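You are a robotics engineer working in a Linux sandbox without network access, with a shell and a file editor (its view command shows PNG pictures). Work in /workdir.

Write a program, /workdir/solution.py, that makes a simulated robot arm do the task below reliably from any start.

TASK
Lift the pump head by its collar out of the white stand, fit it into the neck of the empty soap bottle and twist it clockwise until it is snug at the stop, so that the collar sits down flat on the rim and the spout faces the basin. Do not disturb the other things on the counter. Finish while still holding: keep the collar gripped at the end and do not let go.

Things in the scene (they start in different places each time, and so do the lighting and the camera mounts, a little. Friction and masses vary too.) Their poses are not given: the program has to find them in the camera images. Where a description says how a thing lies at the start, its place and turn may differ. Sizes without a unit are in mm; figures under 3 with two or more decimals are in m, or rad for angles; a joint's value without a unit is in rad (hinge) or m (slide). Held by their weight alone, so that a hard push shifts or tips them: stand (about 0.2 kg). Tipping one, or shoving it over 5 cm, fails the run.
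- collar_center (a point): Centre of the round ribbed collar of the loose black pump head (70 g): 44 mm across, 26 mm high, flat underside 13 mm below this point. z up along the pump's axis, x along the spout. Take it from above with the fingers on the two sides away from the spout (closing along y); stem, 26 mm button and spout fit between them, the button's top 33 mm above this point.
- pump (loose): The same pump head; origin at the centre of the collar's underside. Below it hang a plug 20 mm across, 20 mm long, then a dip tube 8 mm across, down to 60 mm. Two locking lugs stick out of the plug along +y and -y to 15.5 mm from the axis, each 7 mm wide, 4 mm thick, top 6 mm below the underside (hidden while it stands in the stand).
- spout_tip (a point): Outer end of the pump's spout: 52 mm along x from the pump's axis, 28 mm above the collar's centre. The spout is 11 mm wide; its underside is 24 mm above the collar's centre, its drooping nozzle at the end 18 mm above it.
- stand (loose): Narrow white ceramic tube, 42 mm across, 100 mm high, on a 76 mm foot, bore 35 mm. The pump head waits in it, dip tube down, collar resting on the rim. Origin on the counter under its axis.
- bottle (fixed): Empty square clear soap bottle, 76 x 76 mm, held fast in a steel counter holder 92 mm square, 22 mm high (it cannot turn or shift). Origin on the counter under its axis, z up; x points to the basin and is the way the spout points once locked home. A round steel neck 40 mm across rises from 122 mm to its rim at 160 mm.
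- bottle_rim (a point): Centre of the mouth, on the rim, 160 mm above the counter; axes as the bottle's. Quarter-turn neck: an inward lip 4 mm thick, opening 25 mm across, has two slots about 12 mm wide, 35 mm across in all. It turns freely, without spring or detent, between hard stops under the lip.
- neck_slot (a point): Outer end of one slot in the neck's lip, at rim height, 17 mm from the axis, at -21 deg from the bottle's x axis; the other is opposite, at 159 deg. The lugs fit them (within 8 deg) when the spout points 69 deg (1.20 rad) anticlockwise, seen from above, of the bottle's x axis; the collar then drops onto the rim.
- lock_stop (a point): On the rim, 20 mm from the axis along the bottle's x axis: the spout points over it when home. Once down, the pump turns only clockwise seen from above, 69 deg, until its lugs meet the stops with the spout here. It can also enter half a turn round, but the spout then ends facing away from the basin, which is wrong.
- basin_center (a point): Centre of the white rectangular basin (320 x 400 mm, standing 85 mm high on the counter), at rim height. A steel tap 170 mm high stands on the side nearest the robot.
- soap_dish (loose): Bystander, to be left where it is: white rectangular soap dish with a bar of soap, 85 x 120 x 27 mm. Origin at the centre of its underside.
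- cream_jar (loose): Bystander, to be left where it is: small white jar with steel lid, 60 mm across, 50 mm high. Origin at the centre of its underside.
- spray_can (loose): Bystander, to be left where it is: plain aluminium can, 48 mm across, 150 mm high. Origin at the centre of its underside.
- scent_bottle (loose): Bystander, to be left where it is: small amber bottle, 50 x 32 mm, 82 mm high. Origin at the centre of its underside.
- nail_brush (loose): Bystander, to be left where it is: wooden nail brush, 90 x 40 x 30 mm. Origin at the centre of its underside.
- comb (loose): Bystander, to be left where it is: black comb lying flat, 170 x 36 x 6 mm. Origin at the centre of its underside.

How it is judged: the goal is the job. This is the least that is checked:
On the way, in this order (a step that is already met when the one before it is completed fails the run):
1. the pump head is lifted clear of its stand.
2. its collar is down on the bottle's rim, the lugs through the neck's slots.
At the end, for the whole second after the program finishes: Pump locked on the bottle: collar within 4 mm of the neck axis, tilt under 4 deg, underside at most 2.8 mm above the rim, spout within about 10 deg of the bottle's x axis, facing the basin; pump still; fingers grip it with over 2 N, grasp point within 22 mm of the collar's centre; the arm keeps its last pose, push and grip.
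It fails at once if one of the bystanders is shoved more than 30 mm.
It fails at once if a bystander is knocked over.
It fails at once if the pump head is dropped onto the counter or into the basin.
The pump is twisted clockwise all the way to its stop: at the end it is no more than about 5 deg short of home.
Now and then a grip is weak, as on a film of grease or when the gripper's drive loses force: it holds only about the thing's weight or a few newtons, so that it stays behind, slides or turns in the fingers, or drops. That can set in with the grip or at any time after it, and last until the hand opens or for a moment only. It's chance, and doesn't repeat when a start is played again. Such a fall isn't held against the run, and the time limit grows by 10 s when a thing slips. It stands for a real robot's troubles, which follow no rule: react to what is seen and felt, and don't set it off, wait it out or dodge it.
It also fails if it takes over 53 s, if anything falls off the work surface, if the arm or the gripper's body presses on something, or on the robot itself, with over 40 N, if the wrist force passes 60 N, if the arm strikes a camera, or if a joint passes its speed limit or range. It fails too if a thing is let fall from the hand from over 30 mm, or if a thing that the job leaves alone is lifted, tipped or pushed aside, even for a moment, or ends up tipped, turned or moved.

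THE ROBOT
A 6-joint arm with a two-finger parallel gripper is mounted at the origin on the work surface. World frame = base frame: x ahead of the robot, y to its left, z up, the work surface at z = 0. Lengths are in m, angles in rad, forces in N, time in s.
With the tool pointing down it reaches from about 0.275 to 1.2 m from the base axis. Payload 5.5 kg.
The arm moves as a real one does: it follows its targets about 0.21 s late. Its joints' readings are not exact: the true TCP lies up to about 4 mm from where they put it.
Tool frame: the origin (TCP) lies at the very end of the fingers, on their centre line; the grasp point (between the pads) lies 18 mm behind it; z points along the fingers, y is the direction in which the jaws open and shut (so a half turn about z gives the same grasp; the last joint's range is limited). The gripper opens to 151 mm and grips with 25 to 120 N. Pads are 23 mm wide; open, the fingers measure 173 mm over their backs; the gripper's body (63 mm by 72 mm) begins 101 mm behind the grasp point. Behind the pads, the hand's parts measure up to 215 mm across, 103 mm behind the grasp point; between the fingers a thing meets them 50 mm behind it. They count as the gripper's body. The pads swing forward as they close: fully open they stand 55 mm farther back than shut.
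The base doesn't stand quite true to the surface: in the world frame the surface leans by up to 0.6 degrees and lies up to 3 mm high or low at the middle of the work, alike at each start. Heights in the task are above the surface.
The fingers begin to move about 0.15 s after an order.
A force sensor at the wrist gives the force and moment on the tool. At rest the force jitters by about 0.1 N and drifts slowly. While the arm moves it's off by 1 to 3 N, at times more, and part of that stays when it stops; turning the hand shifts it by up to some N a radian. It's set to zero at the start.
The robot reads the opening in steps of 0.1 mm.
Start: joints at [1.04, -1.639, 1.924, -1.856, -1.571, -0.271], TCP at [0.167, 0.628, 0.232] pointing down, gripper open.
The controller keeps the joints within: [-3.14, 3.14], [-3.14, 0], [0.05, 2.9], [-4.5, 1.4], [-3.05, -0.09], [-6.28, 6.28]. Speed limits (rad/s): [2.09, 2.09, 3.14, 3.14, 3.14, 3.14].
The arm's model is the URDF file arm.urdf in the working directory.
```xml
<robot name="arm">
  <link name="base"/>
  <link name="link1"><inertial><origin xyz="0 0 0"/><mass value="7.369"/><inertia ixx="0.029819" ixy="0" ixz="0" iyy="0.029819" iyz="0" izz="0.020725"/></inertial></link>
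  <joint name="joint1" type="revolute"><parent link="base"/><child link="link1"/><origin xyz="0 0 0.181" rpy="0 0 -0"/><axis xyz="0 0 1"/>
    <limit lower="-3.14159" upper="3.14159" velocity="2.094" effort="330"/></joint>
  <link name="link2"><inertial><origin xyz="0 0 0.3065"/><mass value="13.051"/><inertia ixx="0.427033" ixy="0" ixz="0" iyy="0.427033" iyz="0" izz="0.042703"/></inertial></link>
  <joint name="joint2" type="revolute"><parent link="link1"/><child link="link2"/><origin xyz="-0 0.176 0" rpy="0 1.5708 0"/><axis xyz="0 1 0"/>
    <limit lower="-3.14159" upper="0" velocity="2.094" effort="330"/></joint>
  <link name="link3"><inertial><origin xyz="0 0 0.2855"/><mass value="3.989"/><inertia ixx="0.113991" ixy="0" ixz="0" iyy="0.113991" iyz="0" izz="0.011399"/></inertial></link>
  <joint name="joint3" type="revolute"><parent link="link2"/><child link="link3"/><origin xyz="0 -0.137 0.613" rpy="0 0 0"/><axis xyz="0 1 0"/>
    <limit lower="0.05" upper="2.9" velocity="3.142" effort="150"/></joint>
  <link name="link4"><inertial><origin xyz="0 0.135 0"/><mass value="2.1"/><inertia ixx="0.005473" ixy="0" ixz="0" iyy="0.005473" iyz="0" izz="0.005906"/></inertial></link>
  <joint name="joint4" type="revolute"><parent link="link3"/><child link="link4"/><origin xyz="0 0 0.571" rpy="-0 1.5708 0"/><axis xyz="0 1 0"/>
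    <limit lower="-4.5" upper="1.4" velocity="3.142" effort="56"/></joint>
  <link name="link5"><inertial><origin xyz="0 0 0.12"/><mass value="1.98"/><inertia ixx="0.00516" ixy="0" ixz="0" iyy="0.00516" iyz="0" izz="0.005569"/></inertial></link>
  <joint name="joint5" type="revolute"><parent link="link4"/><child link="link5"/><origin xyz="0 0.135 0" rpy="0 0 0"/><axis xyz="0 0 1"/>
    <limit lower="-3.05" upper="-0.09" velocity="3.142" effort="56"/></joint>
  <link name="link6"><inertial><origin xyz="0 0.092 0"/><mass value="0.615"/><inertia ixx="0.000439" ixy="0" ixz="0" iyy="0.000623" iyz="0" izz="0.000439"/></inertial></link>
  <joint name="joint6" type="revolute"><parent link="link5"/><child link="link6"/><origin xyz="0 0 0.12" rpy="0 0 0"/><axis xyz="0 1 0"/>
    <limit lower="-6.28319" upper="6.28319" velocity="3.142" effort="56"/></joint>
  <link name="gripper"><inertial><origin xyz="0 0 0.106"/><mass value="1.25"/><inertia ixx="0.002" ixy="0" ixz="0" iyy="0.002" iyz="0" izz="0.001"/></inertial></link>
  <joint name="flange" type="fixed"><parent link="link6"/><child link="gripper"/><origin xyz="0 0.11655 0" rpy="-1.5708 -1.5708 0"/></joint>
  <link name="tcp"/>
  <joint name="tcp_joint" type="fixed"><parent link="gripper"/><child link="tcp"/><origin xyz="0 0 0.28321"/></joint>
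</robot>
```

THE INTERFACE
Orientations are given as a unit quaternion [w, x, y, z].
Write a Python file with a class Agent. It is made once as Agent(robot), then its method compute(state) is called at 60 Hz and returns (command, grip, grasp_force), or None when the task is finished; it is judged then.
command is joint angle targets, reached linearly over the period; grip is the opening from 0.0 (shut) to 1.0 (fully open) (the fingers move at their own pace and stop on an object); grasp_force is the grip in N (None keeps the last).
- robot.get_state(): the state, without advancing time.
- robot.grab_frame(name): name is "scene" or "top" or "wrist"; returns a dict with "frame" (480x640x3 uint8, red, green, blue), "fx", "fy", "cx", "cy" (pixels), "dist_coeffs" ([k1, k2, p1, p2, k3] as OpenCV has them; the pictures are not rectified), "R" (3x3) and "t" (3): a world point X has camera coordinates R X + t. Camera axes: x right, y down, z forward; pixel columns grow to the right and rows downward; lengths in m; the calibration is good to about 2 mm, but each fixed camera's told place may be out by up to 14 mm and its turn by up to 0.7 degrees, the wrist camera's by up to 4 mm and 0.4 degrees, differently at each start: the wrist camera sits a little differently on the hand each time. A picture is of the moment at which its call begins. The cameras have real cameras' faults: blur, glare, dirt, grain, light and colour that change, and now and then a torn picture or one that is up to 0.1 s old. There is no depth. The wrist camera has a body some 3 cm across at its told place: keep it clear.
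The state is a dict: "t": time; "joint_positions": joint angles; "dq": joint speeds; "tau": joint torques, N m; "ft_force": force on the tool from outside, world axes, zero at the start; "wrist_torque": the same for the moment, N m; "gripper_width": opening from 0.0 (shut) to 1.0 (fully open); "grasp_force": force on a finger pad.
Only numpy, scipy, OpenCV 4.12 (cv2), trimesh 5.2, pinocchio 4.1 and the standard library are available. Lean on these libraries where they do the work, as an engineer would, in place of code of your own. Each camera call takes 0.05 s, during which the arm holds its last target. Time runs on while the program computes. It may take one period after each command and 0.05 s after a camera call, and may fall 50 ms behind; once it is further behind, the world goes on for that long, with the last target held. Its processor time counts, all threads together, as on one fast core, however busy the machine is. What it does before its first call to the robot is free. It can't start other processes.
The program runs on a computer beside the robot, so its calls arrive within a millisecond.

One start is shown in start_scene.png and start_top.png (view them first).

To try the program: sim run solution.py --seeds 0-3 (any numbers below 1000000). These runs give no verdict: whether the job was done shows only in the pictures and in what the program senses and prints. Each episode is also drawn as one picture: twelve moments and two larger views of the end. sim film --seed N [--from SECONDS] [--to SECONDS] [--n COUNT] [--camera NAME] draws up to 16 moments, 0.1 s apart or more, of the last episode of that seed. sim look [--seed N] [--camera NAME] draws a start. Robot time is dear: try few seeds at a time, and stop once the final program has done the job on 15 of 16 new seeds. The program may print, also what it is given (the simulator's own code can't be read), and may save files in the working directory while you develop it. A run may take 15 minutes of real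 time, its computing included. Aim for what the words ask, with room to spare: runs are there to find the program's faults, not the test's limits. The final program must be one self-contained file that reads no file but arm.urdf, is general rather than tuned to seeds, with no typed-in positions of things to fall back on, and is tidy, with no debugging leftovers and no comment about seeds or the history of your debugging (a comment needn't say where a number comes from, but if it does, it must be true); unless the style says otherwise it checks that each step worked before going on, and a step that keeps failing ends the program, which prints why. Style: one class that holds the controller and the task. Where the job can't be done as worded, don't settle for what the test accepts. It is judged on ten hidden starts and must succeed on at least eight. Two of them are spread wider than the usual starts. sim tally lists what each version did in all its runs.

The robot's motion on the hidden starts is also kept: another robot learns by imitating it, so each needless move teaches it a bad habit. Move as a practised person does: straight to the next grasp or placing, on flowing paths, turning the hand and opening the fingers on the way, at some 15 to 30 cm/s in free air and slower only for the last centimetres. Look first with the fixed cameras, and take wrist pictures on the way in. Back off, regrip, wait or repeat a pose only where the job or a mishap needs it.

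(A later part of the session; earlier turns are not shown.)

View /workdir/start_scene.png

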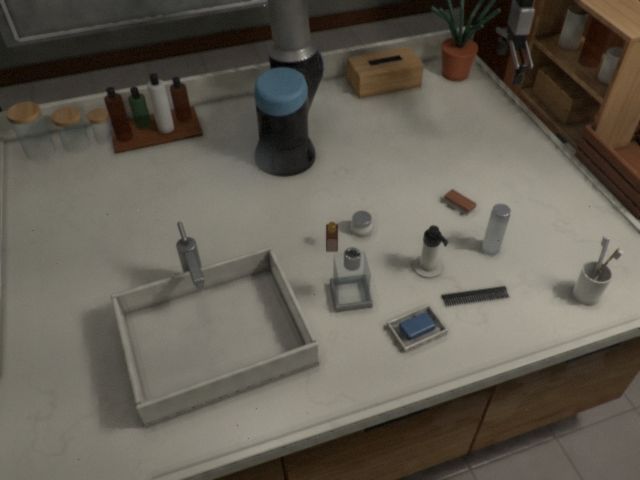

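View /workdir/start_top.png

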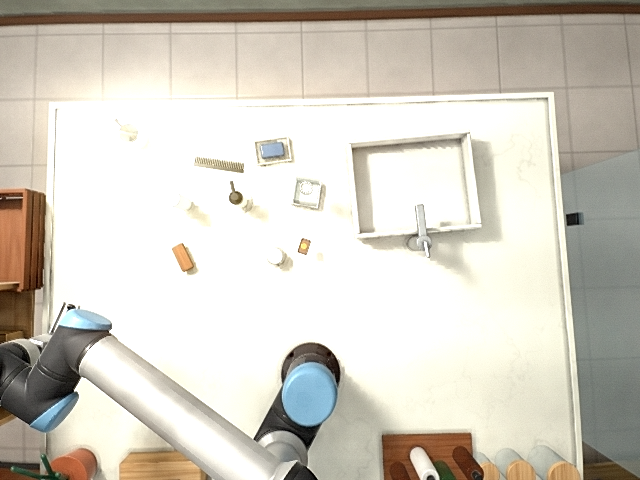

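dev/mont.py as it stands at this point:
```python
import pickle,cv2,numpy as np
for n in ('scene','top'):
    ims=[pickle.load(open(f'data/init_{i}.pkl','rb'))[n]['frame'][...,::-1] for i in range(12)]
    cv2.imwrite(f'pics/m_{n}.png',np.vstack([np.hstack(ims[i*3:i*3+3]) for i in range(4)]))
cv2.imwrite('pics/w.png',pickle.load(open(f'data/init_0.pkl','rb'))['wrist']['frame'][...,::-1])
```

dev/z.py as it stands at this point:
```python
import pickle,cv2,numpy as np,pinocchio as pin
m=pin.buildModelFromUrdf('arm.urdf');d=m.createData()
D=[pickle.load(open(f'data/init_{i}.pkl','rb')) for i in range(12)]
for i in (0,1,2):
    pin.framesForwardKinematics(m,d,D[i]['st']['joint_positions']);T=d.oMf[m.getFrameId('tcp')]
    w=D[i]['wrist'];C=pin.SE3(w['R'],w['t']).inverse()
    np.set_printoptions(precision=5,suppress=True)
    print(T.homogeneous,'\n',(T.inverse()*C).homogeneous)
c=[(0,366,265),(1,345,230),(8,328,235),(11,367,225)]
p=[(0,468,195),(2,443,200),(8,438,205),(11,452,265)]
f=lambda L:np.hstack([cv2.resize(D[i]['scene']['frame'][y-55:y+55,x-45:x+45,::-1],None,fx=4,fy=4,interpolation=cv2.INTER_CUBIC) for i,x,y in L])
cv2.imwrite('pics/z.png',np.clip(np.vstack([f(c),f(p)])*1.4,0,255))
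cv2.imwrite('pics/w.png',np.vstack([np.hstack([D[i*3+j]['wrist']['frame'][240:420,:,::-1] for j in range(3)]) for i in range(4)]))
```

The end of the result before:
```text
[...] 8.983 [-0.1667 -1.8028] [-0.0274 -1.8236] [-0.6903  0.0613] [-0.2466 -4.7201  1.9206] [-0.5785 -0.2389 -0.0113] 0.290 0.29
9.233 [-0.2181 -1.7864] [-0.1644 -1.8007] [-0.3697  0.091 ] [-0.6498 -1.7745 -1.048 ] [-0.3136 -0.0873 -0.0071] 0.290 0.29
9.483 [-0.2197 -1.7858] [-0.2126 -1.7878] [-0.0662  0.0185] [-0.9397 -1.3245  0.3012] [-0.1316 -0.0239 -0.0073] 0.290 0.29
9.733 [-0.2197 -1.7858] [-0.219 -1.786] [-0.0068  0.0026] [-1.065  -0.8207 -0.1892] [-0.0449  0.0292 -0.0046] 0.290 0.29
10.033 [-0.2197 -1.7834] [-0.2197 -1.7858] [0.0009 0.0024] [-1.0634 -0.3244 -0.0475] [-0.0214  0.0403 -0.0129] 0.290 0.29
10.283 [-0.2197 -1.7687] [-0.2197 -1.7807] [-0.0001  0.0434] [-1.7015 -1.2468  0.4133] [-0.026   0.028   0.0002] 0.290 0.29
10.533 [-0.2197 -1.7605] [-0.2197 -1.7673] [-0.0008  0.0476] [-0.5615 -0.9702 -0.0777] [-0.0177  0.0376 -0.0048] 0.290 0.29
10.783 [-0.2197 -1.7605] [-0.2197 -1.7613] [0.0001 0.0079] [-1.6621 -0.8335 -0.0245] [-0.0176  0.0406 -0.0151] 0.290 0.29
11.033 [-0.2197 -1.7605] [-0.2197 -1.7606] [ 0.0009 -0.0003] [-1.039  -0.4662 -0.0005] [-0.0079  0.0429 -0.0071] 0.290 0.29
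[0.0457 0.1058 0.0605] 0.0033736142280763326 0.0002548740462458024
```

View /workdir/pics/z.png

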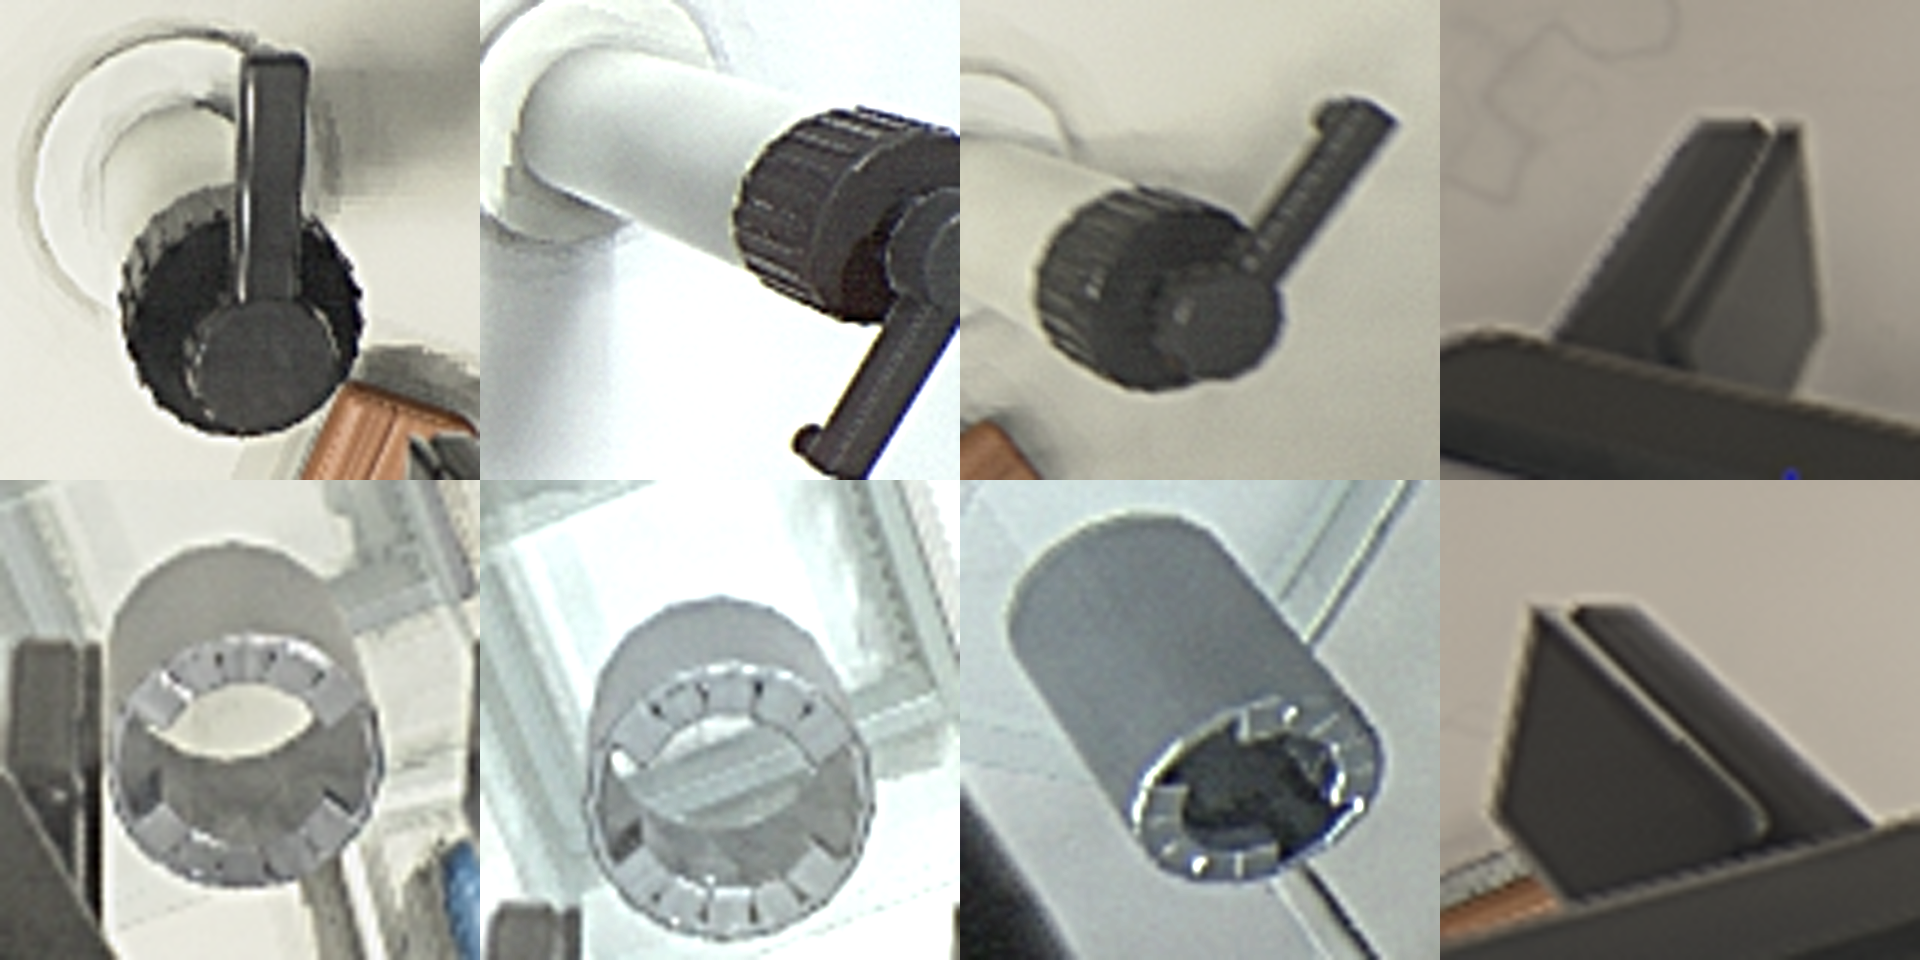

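```bash
cd /workdir; cat > dev/head.py <<'E'
"""Lift a pump head out of its stand and lock it into the neck of a soap bottle.

The fixed cameras find the pump, the bottle and the basin roughly. On the way in,
the outlines of their known shapes are fitted to wrist pictures. The pump is seated
and twisted to its stop by feel, and the result is checked by eye.
"""
from itertools import product
from types import SimpleNamespace

import cv2
import numpy as np
import pinocchio as pin
from numpy.lib.stride_tricks import sliding_window_view

cv2.setNumThreads(1)


# ---------------------------------------------------------------- geometry

def wrap(angle, period=2 * np.pi):
    return (angle + period / 2) % period - period / 2


def heading(angle):
    return np.array([np.cos(angle), np.sin(angle)])


def upright(x, y, z, yaw):
    return pin.SE3(pin.rpy.rpyToMatrix(0.0, 0.0, yaw), np.array([x, y, z], float))


def yaw_of(pose):
    return np.arctan2(pose.rotation[1, 0], pose.rotation[0, 0])


def box(xs, ys, zs):
    return np.array(list(product(xs, ys, zs)))


def cylinder(radius, z0, z1, x=0.0):
    turn = np.linspace(0, 2 * np.pi, 32, endpoint=False)
    return np.array([(x + radius * np.cos(a), radius * np.sin(a), z) for a in turn for z in (z0, z1)])


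def place(parts, pose):
    return [part @ pose.rotation.T + pose.translation for part in parts]


PERIOD = 1 / 60
LAG = 0.21                # of the arm behind its targets
STROKE = 0.151            # of the gripper
COLLAR = 0.044            # diameter
STAND_TOP = 0.100
RIM = 0.160
TUBE = 0.060              # depths below the collar's underside
PLUG = 0.020
LUGS = 0.010
ENTRY = 1.20              # spout's angle from home at which the lugs fit the slots

# Shapes are lists of convex parts. The origin is the collar's underside for the
# pump, the centre of the rim for the bottle and the TCP for the hand.
PUMP = [cylinder(COLLAR / 2, 0, 0.026), cylinder(0.007, 0.026, 0.036), cylinder(0.013, 0.036, 0.046),
        box((0, 0.052), (-0.0055, 0.0055), (0.037, 0.045)), cylinder(0.004, 0.031, 0.037, x=0.048)]
NECK = [cylinder(0.020, 0.122 - RIM, 0)]
HOLDER = [box((-0.046, 0.046), (-0.046, 0.046), (-RIM, 0.022 - RIM))]


def pad_setback(width):
    """How far behind the TCP the fingers end: they swing on an arc, 55 mm when open."""
    link = ((STROKE / 2) ** 2 + 0.055 ** 2) / (2 * 0.055)
    return link - np.sqrt(link ** 2 - (width / 2) ** 2)


def pads(width):
    tip = -pad_setback(width)
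    return [box((-0.0115, 0.0115), (side * width / 2, side * (width / 2 + 0.011)), (tip, tip - 0.045))
            for side in (-1, 1)]


def linkage(width):
    """Generous hulls of the finger links and the gripper's body."""
    knuckle = -pad_setback(width) - 0.040
    links = [np.vstack([box((-0.021, 0.021), (side * width / 2, side * (width / 2 + 0.034)), (knuckle,)),
                        box((-0.021, 0.021), (side * 0.006, side * 0.050), (-0.125,))]) for side in (-1, 1)]
    return links + [box((-0.033, 0.033), (-0.037, 0.037), (-0.117, -0.160))]


# ---------------------------------------------------------------- pictures

def develop(frame):
    """A camera frame as log brightness, with the camera's pose and lens."""
    red, green, blue = cv2.split(frame["frame"])
    value = cv2.GaussianBlur(cv2.max(cv2.max(red, green), blue).astype(np.float32), (0, 0), 0.7)
    return SimpleNamespace(
        value=value, log=np.log(value + 12), lens=np.asarray(frame["dist_coeffs"]),
        focal=np.array([frame["fx"], frame["fy"]]), centre=np.array([frame["cx"], frame["cy"]]),
        pose=pin.SE3(np.array(frame["R"]), np.array(frame["t"])).inverse())


def project(pic, points):
    local = (points - pic.pose.translation) @ pic.pose.rotation
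    flat = local[..., :2] / np.maximum(local[..., 2:], 0.01)
    r2 = np.minimum(flat[..., :1] ** 2 + flat[..., 1:] ** 2, 4.0)
    k1, k2, _, _, k3 = pic.lens
    return flat * (1 + r2 * (k1 + r2 * (k2 + r2 * k3))) * pic.focal + pic.centre


def image_motion(pic, points):
    """Pixels moved per metre along each world axis: (points, 2, 3)."""
    moved = project(pic, points[:, None] + 1e-4 * np.eye(3)) - project(pic, points)[:, None]
    return moved.transpose(0, 2, 1) / 1e-4


def sample(image, pixels):
    return cv2.remap(image, pixels.astype(np.float32), None, cv2.INTER_LINEAR, borderMode=cv2.BORDER_REPLICATE)


def gradient(image):
    return cv2.Sobel(image, -1, 1, 0, scale=1 / 8), cv2.Sobel(image, -1, 0, 1, scale=1 / 8)


def hull(pic, part):
    """A convex part's silhouette: corners in space and in the picture, and outward normals."""
    pixels = project(pic, part)
    order = cv2.convexHull(pixels.astype(np.float32), returnPoints=False)[:, 0]
    sides = np.roll(pixels[order], -1, 0) - pixels[order]
    lengths = np.linalg.norm(sides, axis=1) + 1e-9
    return part[order], pixels[order], sides[:, ::-1] * (1, -1) / lengths[:, None], lengths


def outline(pic, parts, hiders=(), spacing=2.0):
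    """Visible points of a shape's silhouette, their normals, and the share that is visible."""
    hulls = [hull(pic, part) for part in parts]
    points, normals, owners = [], [], []
    for index, (corners, _, normal, lengths) in enumerate(hulls):
        ends = np.r_[0, np.cumsum(lengths)]
        along = np.linspace(0, ends[-1], int(np.clip(ends[-1] / spacing, 4, 200)), endpoint=False)
        side = np.searchsorted(ends, along, "right") - 1
        share = ((along - ends[side]) / lengths[side])[:, None]
        points.append(corners[side] * (1 - share) + corners[(side + 1) % len(corners)] * share)
        normals.append(normal[side])
        owners.append(np.full(len(side), index))
    points, normals, owners = np.vstack(points), np.vstack(normals), np.concatenate(owners)
    pixels = project(pic, points)

    def beyond(silhouette):
        _, corners, normal, _ = silhouette
        return (pixels @ normal.T - (corners * normal).sum(1)).max(1)

    outer = np.all([(beyond(h) > 0.5) | (owners == i) for i, h in enumerate(hulls)], 0)
    seen = outer & np.all((pixels > 5) & (pixels < np.array(pic.log.shape[::-1]) - 6), 1)
    for part in hiders:
        seen &= beyond(hull(pic, part)) > 3
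    return points[seen], normals[seen], seen.sum() / outer.sum()


def search(pic, shape, pose, reach, turns=(0.0,), hiders=()):
    """Slide a dark shape's outline over the picture, up to reach metres, at each turn.

    Returns the best score (1 at most) and the pose for each turn."""
    motion = image_motion(pic, pose.translation[None])[0, :, :2]
    radius = int(reach * np.linalg.norm(motion, 2)) + 1
    gx, gy = gradient(pic.log)
    size = cv2.magnitude(gx, gy) + 0.02
    windows = [sliding_window_view(np.pad(cv2.GaussianBlur(g / size, (0, 0), 1.0), radius), (2 * radius + 1,) * 2)
               for g in (gx, gy)]
    scores, poses = [], []
    for turn in turns:
        turned = pose * upright(0, 0, 0, turn)
        points, normals, _ = outline(pic, place(shape, turned), hiders)
        u, v = np.rint(project(pic, points)).astype(int).T
        score = sum(np.tensordot(n.astype(np.float32), w[v, u], 1) for n, w in zip(normals.T, windows))
        row, column = np.unravel_index(score.argmax(), score.shape)
        shift = np.linalg.solve(motion, (column - radius, row - radius))
        scores.append(score[row, column] / max(len(points), 20))
        poses.append(upright(*shift, 0, 0) * turned)
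    return np.array(scores), poses


def fit(pic, shape, pose, spread, hiders=()):
    """Pull a dark shape's outline onto the nearest edges.

    spread: how far the pose may be out along and about the world's axes.
    Returns the pose, the share of the visible outline that lies on edges, and the visible share."""
    prior = 1 / np.r_[np.maximum(spread, 1e-6), 0.4] ** 2
    total = np.zeros(7)   # the last entry is the number of pixels by which blur swells the outline
    for reach in (4, 3, 2):
        points, normals, visible = outline(pic, place(shape, pose), hiders)
        if len(points) < 12:
            return pose, 0.0, visible
        steps = np.arange(-reach - 1, reach + 1.1, 0.5)
        profile = sample(pic.value, project(pic, points)[:, None] + steps[:, None] * normals[:, None])
        rise = profile[:, 2:] - profile[:, :-2]
        best = (rise * np.exp(-0.5 * (steps[1:-1] / reach) ** 2))[:, 1:-1].argmax(1) + 1
        before, peak, after = (rise[np.arange(len(best)), best + k] for k in (-1, 0, 1))
        error = steps[best + 1] + 0.25 * np.clip((after - before) / np.maximum(2 * peak - before - after, 1e-3), -2, 2)
        strength = np.clip(peak / (profile.mean(1) + 12) / 0.04 - 0.25, 0, 1)
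        push = np.einsum("ni,nij->nj", normals, image_motion(pic, points))
        jacobian = np.c_[push, np.cross(points - pose.translation, push), np.ones(len(points))]
        error -= total[6]
        step = np.zeros(7)
        for scale in (reach, 1.0, 0.6, 0.6):
            weight = strength / (1 + ((error - jacobian @ step) / scale) ** 2) / 0.8 ** 2
            step = np.linalg.solve(jacobian.T * weight @ jacobian + np.diag(prior),
                                   jacobian.T @ (weight * error) - prior * total)
        total += step
        pose = pin.SE3(pin.exp3(step[3:6]) @ pose.rotation, pose.translation + step[:3])
    return pose, np.mean(strength * (np.abs(error - jacobian @ step) < 1.0)), visible


# ---------------------------------------------------------------- plan views

def plan_grid(cell):
    """The ground in front of the robot, as far as the arm reaches."""
    return np.stack(np.meshgrid(np.arange(0.12, 1.1, cell), np.arange(-1.0, 0.8, cell)), -1)


def plan_view(pic, grid, height):
    """The picture as it would lie on a level plane at the given height."""
    return sample(pic.log, project(pic, np.dstack([grid, np.full(grid.shape[:2], height)])))


def shifted(view, cells):
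    return np.roll(view, -np.rint(cells[::-1]).astype(int), (0, 1))


def edges_across(view):
    """A function of direction: how clearly an edge faces that way in each cell."""
    gx, gy = gradient(view)
    power = gx * gx + gy * gy + 0.025 ** 2
    even, odd = (gx * gx - gy * gy) / power, 2 * gx * gy / power
    return lambda angle: even * float(np.cos(2 * angle)) + odd * float(np.sin(2 * angle))


def ring_score(view, radius):
    across = edges_across(view)
    turn = np.linspace(0, 2 * np.pi, 24, endpoint=False)
    return sum(shifted(across(a), radius * heading(a)) for a in turn) / len(turn)


def rectangle_score(view, length, width, yaws):
    across = edges_across(view)
    best = np.full_like(view, -1)
    for yaw in yaws:
        sides = []
        for angle, apart, extent in ((yaw, length, width), (yaw + np.pi / 2, width, length)):
            half = int(extent / 2) + 1
            line = np.zeros((2 * half + 1,) * 2, np.float32)
            end = 0.45 * extent * heading(angle + np.pi / 2)
            cv2.line(line, *np.rint([half - end, half + end]).astype(int).tolist(), 1.0)
            side = cv2.filter2D(across(angle), -1, line / line.sum())
            sides += [shifted(side, sign * apart / 2 * heading(angle)) for sign in (-1, 1)]
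        best = np.maximum(best, (np.mean(sides, 0) + np.min(sides, 0)) / 2)
    return best


def spot_score(view, core, radius):
    """How much darker each cell is than the darkest third of a ring around it."""
    soft = cv2.GaussianBlur(view, (0, 0), 1.5)
    ring = np.stack([shifted(soft, radius * heading(a)) for a in np.arange(12) * np.pi / 6], -1)
    return np.sort(ring)[..., :4].mean(-1) - cv2.GaussianBlur(view, (0, 0), core)


def best_places(grid, scene_score, top_score, slack, count):
    """Peaks on which both cameras agree to within slack cells, as (score, place)."""
    disc = cv2.getStructuringElement(cv2.MORPH_ELLIPSE, (2 * int(slack) + 1,) * 2)
    score = scene_score + cv2.dilate(top_score, disc)
    places = []
    for _ in range(count):
        _, peak, _, (column, row) = cv2.minMaxLoc(score)
        places.append((peak, grid[row, column]))
        cv2.circle(score, (column, row), int(1.5 * slack), -9.0, -1)
    return places


CELL = 0.0035
DISAGREEMENT = 0.045      # between the two fixed cameras


def find_pump(scene, top):
    """The pump's pose and its score: a black spot over the stand's round foot, with a spout."""
    grid = plan_grid(CELL)
    spots = [np.minimum(spot_score(plan_view(pic, grid, STAND_TOP + 0.018), 0.009 / CELL, 0.045 / CELL), 1)
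             for pic in (scene, top)]
    foot = ring_score(plan_view(scene, grid, 0.004), 0.038 / CELL)
    turns = np.arange(24) * np.pi / 12
    found = []
    for score, spot in best_places(grid, spots[0] + foot, spots[1], DISAGREEMENT / CELL, 3):
        guess = upright(*spot, STAND_TOP, 0)
        oblique, oblique_poses = search(scene, PUMP, guess, 0.015, turns)
        above, above_poses = search(top, PUMP, guess, DISAGREEMENT, turns)
        k = np.argmax(oblique + above)
        middle = (oblique_poses[k].translation + above_poses[k].translation) / 2
        found.append((score + 2 * (oblique[k] + above[k]), upright(*middle, turns[k])))
    return max(found, key=lambda entry: entry[0])


def find_basin(scene, top):
    cell = 0.010
    grid = plan_grid(cell)
    rims = []
    for pic in (scene, top):
        soft = SimpleNamespace(**{**vars(pic), "log": cv2.GaussianBlur(pic.log, (0, 0), 1.2)})
        rims.append(rectangle_score(plan_view(soft, grid, 0.085), 0.31 / cell, 0.39 / cell, np.arange(36) * np.pi / 36))
    return best_places(grid, *rims, DISAGREEMENT / cell, 1)[0]


def find_bottle(scene, top, basin):
    """The bottle's pose and its score: a square frame under a round neck, one side facing the basin."""
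    grid = plan_grid(CELL)
    turns = np.arange(12) * np.pi / 24
    frames = [rectangle_score(plan_view(pic, grid, 0.016), 0.088 / CELL, 0.088 / CELL, turns) for pic in (scene, top)]
    bore = np.clip(spot_score(plan_view(scene, grid, RIM), 0.004 / CELL, 0.018 / CELL), 0, 0.6)
    rim = ring_score(plan_view(top, grid, RIM), 0.018 / CELL)
    score, spot = best_places(grid, frames[0] + 0.7 * bore, frames[1] + 0.5 * rim, DISAGREEMENT / CELL, 1)[0]
    scores, poses = search(scene, HOLDER + NECK, upright(*spot, RIM, 0), 0.012, turns)
    pose = fit(scene, HOLDER, poses[scores.argmax()], (0.005, 0.005, 0, 0, 0, 0.1))[0]
    bearing = np.arctan2(*(basin - spot)[::-1])
    return score, upright(*pose.translation, bearing + wrap(yaw_of(pose) - bearing, np.pi / 2))

E
cat > dev/t1.py <<'E'
import sys,pickle,glob,time;sys.path.insert(0,'dev')
from head import *
np.set_printoptions(precision=2,suppress=True,linewidth=160)
m=pin.buildModelFromUrdf('arm.urdf');dd=m.createData()
def fk(q): pin.framesForwardKinematics(m,dd,q);return dd.oMf[m.getFrameId('tcp')].copy()
def draw(im,pic,parts,hid=(),c=(0,0,255),k=1,o=(0,0)):
    p,n,_=outline(pic,parts,hid)
    for u in project(pic,p): cv2.circle(im,tuple(np.rint((u-o+.5)*k-.5).astype(int).tolist()),1,c,-1)
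def calib(f,st):
    pic=develop(f);H=fk(st['joint_positions']);w=st['gripper_width']*STROKE
    shape=place(place(pads(w),H),pic.pose.inverse());hid=place(linkage(w),H)
    s,p=search(pic,shape,pic.pose*pin.SE3.Identity(),0,hiders=hid) if 0 else (0,0)
    o=pic.pose.inverse()*H
    sc,ps=search(pic,pads(w),H,.007,hiders=hid)
    start=ps[0]*o.inverse()
    P,g,v=fit(pic,shape,start,[.003]*3+[.004]*3,hid)
    return P.inverse()*pic.pose,g,v,pic,place(shape,P),hid
if __name__=='__main__':
  C=[];ims=[]
  for i in range(36):
    d=pickle.load(open(f'data/init_{i}.pkl','rb'));t0=time.time()
    s,t=develop(d['scene']),develop(d['top'])
    a,P=find_pump(s,t);b,Ba=find_basin(s,t);c,B=find_bottle(s,t,Ba);t1=time.time()-t0
    X,g,v,pic,sh,hid=calib(d['wrist'],d['st']);C.append(pin.log(X).vector*1000)
    print(i,'P %.2f'%a,P.translation[:2],'%.0f'%np.degrees(yaw_of(P)),'Ba %.2f'%b,Ba,'B %.2f'%c,B.translation[:2],'%.0f'%np.degrees(yaw_of(B)),'rel %.0f'%np.degrees(yaw_of(B)-np.arctan2(*(Ba-B.translation[:2])[::-1])),'%.2f'%t1,C[-1],'%.2f'%g)
    im=cv2.resize(d['top']['frame'][100:300,150:470,::-1],None,fx=1,fy=1).copy()
    for T,l in((P,.08),(B,.1)):
        cv2.line(im,*[tuple((project(t,T.act(np.array([x,0,0.])))-(150,100)).astype(int).tolist()) for x in(0,l)],(0,0,255),1)
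    cv2.circle(im,tuple((project(t,np.r_[Ba,.085])-(150,100)).astype(int).tolist()),4,(0,160,0),-1)
    ims.append(im)
    if i==2:
        w=cv2.resize(d['wrist']['frame'][230:480,:,::-1],None,fx=3,fy=3);draw(w,pic,sh,hid,k=3,o=(0,230));draw(w,pic,hid,c=(0,255,0),k=3,o=(0,230))
  print(np.mean(C,0),np.std(C,0))
  cv2.imwrite('pics/z.png',np.vstack([np.hstack(ims[i*6:i*6+6]) for i in range(6)]+[w]))
E
OMP_NUM_THREADS=1 python3 dev/t1.py
```

View /workdir/pics/z.png

```text
0 P 5.04 [0.43 0.42] 15 Ba 1.37 [ 0.59 -0.36] B 1.94 [0.58 0.05] -88 rel -0 1.30 [-0.44 -2.88  0.22 -0.74  0.14  1.49] 0.89
1 P 4.74 [0.54 0.3 ] -45 Ba 1.44 [ 0.53 -0.32] B 2.18 [0.48 0.03] -89 rel -7 1.24 [ 3.48 -2.05 -0.7  -1.08 -0.33  1.32] 0.92
2 P 4.97 [0.47 0.31] -30 Ba 1.44 [ 0.47 -0.54] B 1.82 [ 0.49 -0.15] -106 rel -13 1.29 [-0.02 -3.08 -2.   -0.96 -0.61 -3.36] 1.00
3 P 4.28 [0.54 0.22] 15 Ba 1.22 [ 0.5  -0.43] B 1.87 [ 0.45 -0.07] -99 rel -17 1.07 [ 0.8  -0.49  0.95 -0.58  0.27  1.29] 1.00
4 P 5.61 [0.62 0.17] 45 Ba 1.60 [ 0.62 -0.34] B 1.72 [0.66 0.02] -101 rel -5 1.15 [ 0.72  0.67 -3.14 -2.06 -0.95  0.62] 0.78
5 P 4.66 [0.47 0.33] 30 Ba 1.33 [ 0.5  -0.32] B 2.04 [0.46 0.05] -107 rel -23 1.40 [-0.4   2.89 -1.49 -1.28 -0.71 -3.59] 1.00
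6 P 5.56 [0.65 0.12] 30 Ba 1.53 [ 0.51 -0.5 ] B 1.67 [ 0.56 -0.12] -95 rel 3 1.36 [-0.4  -1.08  2.33 -0.43 -1.2   0.07] 0.96
7 P 5.57 [0.49 0.21] 30 Ba 1.47 [ 0.59 -0.38] B 1.82 [ 0.62 -0.02] -91 rel 3 1.22 [ 2.05 -1.59  0.12 -1.04 -0.79 -2.4 ] 0.96
8 P 5.39 [0.47 0.29] -15 Ba 1.35 [ 0.53 -0.45] B 1.97 [ 0.47 -0.02] -83 rel -1 1.22 [ 1.71 -0.77  0.14 -0.84 -0.06  2.38] 0.99
9 P 5.16 [0.43 0.2 ] 45 Ba 1.31 [ 0.63 -0.38] B 2.02 [0.55 0.02] -77 rel 2 1.38 [-1.12 -0.3   0.62 -0.96 -0.8  -1.5 ] 0.94
10 P 5.03 [0.51 0.35] 30 Ba 1.28 [ 0.75 -0.31] B 2.06 [0.72 0.03] -85 rel 0 1.39 [ 3.36 -2.09 -3.33 -1.73 -0.42  0.42] 0.94
11 P 5.25 [0.63 0.24] -60 Ba 0.93 [ 0.56 -0.32] B 1.63 [0.45 0.08] -106 rel -31 1.20 [-0.89 -3.21 -2.38 -1.29 -0.71 -3.  ] 0.94
12 P 5.45 [0.61 0.33] -30 Ba 1.33 [ 0.53 -0.46] B 2.10 [ 0.52 -0.11] -104 rel -15 1.34 [ 2.11 -0.03 -0.88 -0.26  0.92  5.31] 0.65
13 P 5.66 [0.47 0.33] -30 Ba 1.35 [ 0.66 -0.3 ] B 1.65 [0.64 0.07] -80 rel 8 1.31 [-0.07 -2.11 -0.76 -1.16 -0.19  0.32] 0.87
14 P 4.93 [0.58 0.31] 30 Ba 1.18 [ 0.52 -0.3 ] B 1.74 [0.49 0.1 ] -101 rel -16 1.35 [-1.44 -0.76  1.21 -0.96 -0.41 -1.18] 1.00
15 P 5.46 [0.49 0.22] -75 Ba 1.42 [ 0.59 -0.28] B 1.65 [0.61 0.07] -98 rel -4 1.36 [ 4.59 -0.62  1.59 -0.59 -0.57 -0.46] 1.00
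16 P 5.01 [0.36 0.41] 45 Ba 1.03 [ 0.5  -0.28] B 1.71 [0.52 0.04] -82 rel 11 1.29 [ 1.05 -3.06  1.28 -1.1  -1.1  -4.6 ] 0.92
17 P 5.37 [0.39 0.33] 15 Ba 1.25 [ 0.46 -0.31] B 2.04 [0.45 0.07] -92 rel -3 1.35 [ 2.93 -3.35  0.63 -0.43 -1.13 -7.33] 0.75
18 P 5.35 [0.59 0.17] 45 Ba 1.07 [ 0.54 -0.52] B 2.00 [ 0.55 -0.15] -92 rel 0 1.15 [ 0.14 -3.17  1.24 -0.85 -0.8  -3.3 ] 0.98
19 P 5.47 [0.48 0.19] 30 Ba 1.41 [ 0.64 -0.4 ] B 2.15 [ 0.62 -0.04] -88 rel -2 1.22 [ 1.32  1.34  2.53 -0.61 -1.7  -4.61] 0.95
20 P 5.41 [0.68 0.21] -60 Ba 1.51 [ 0.53 -0.41] B 1.82 [ 0.52 -0.07] -77 rel 11 1.31 [ 0.88 -0.67  1.04 -0.72  0.04  3.58] 1.00
21 P 5.08 [0.47 0.26] -45 Ba 1.21 [ 0.57 -0.29] B 1.81 [0.61 0.1 ] -102 rel -6 1.29 [ 0.24 -2.24  2.22 -0.69 -1.33 -4.24] 0.95
22 P 5.04 [0.63 0.19] 30 Ba 1.18 [ 0.54 -0.54] B 1.64 [ 0.53 -0.14] -104 rel -16 1.06 [ 0.29  0.78  0.73 -0.84 -0.2  -0.67] 1.00
23 P 5.34 [0.59 0.31] -45 Ba 1.36 [ 0.49 -0.4 ] B 1.91 [0.48 0.  ] -76 rel 12 1.14 [ 0.1  -1.18 -2.32 -1.38  0.42  2.56] 0.99
24 P 5.64 [0.49 0.41] 30 Ba 1.27 [ 0.52 -0.47] B 2.22 [ 0.52 -0.1 ] -103 rel -12 1.40 [ 3.94  2.94 -1.14 -1.33  0.16  2.02] 0.95
25 P 5.27 [0.57 0.19] -60 Ba 1.41 [ 0.6  -0.35] B 1.56 [ 0.55 -0.01] -83 rel -1 1.37 [ 3.53 -2.04 -1.02 -1.24  0.05  3.11] 1.00
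26 P 5.63 [0.6  0.29] -45 Ba 1.34 [ 0.67 -0.33] B 1.96 [0.62 0.04] -96 rel -15 1.33 [ 1.79 -3.66 -0.84 -0.82 -0.67 -3.15] 1.00
27 P 5.38 [0.44 0.23] -30 Ba 1.49 [ 0.66 -0.34] B 1.62 [0.7  0.06] -100 rel -4 1.43 [-1.97  0.36 -1.8  -1.22 -0.05 -0.03] 1.00
28 P 5.42 [0.43 0.37] 45 Ba 1.49 [ 0.62 -0.25] B 1.54 [0.6 0.1] -81 rel 5 1.52 [ 2.29  2.12 -1.72 -1.46  0.06 -0.06] 0.98
29 P 5.50 [0.5  0.37] -15 Ba 1.64 [ 0.67 -0.48] B 1.81 [ 0.57 -0.15] -100 rel -26 1.53 [-2.6   1.72  0.51 -0.55 -1.5  -6.65] 0.99
30 P 4.84 [0.49 0.28] 0 Ba 1.26 [ 0.48 -0.51] B 1.90 [ 0.45 -0.17] -95 rel -10 1.10 [ 0.48 -2.7   0.66 -0.81  0.53  5.19] 0.98
31 P 5.65 [0.48 0.32] -15 Ba 1.28 [ 0.59 -0.32] B 1.63 [0.61 0.07] -100 rel -7 1.31 [ 0.89 -1.91 -3.09 -1.53  0.    1.87] 0.97
32 P 4.45 [0.45 0.2 ] -30 Ba 1.38 [ 0.45 -0.54] B 2.06 [ 0.47 -0.14] -86 rel 7 1.33 [ 1.5  -0.51  0.95 -0.72 -0.93 -3.74] 0.95
33 P 5.28 [0.53 0.32] -75 Ba 1.28 [ 0.55 -0.51] B 1.95 [ 0.5  -0.16] -93 rel -12 1.08 [ 0.4   3.37 -0.15 -1.15 -0.4  -7.16] 0.95
34 P 5.11 [0.45 0.21] 30 Ba 1.18 [ 0.54 -0.3 ] B 1.70 [0.52 0.09] -76 rel 10 1.16 [ 2.18 -2.79 -0.91 -1.23 -0.54  0.24] 0.95
35 P 5.57 [0.49 0.35] -75 Ba 1.49 [ 0.48 -0.43] B 2.27 [ 0.42 -0.1 ] -74 rel 6 1.09 [ 0.13 -2.65 -3.5  -1.44 -0.25 -0.63] 0.86
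[ 0.93 -0.97 -0.34 -1.   -0.44 -0.83] [1.65 1.92 1.64 0.38 0.58 3.19]
```

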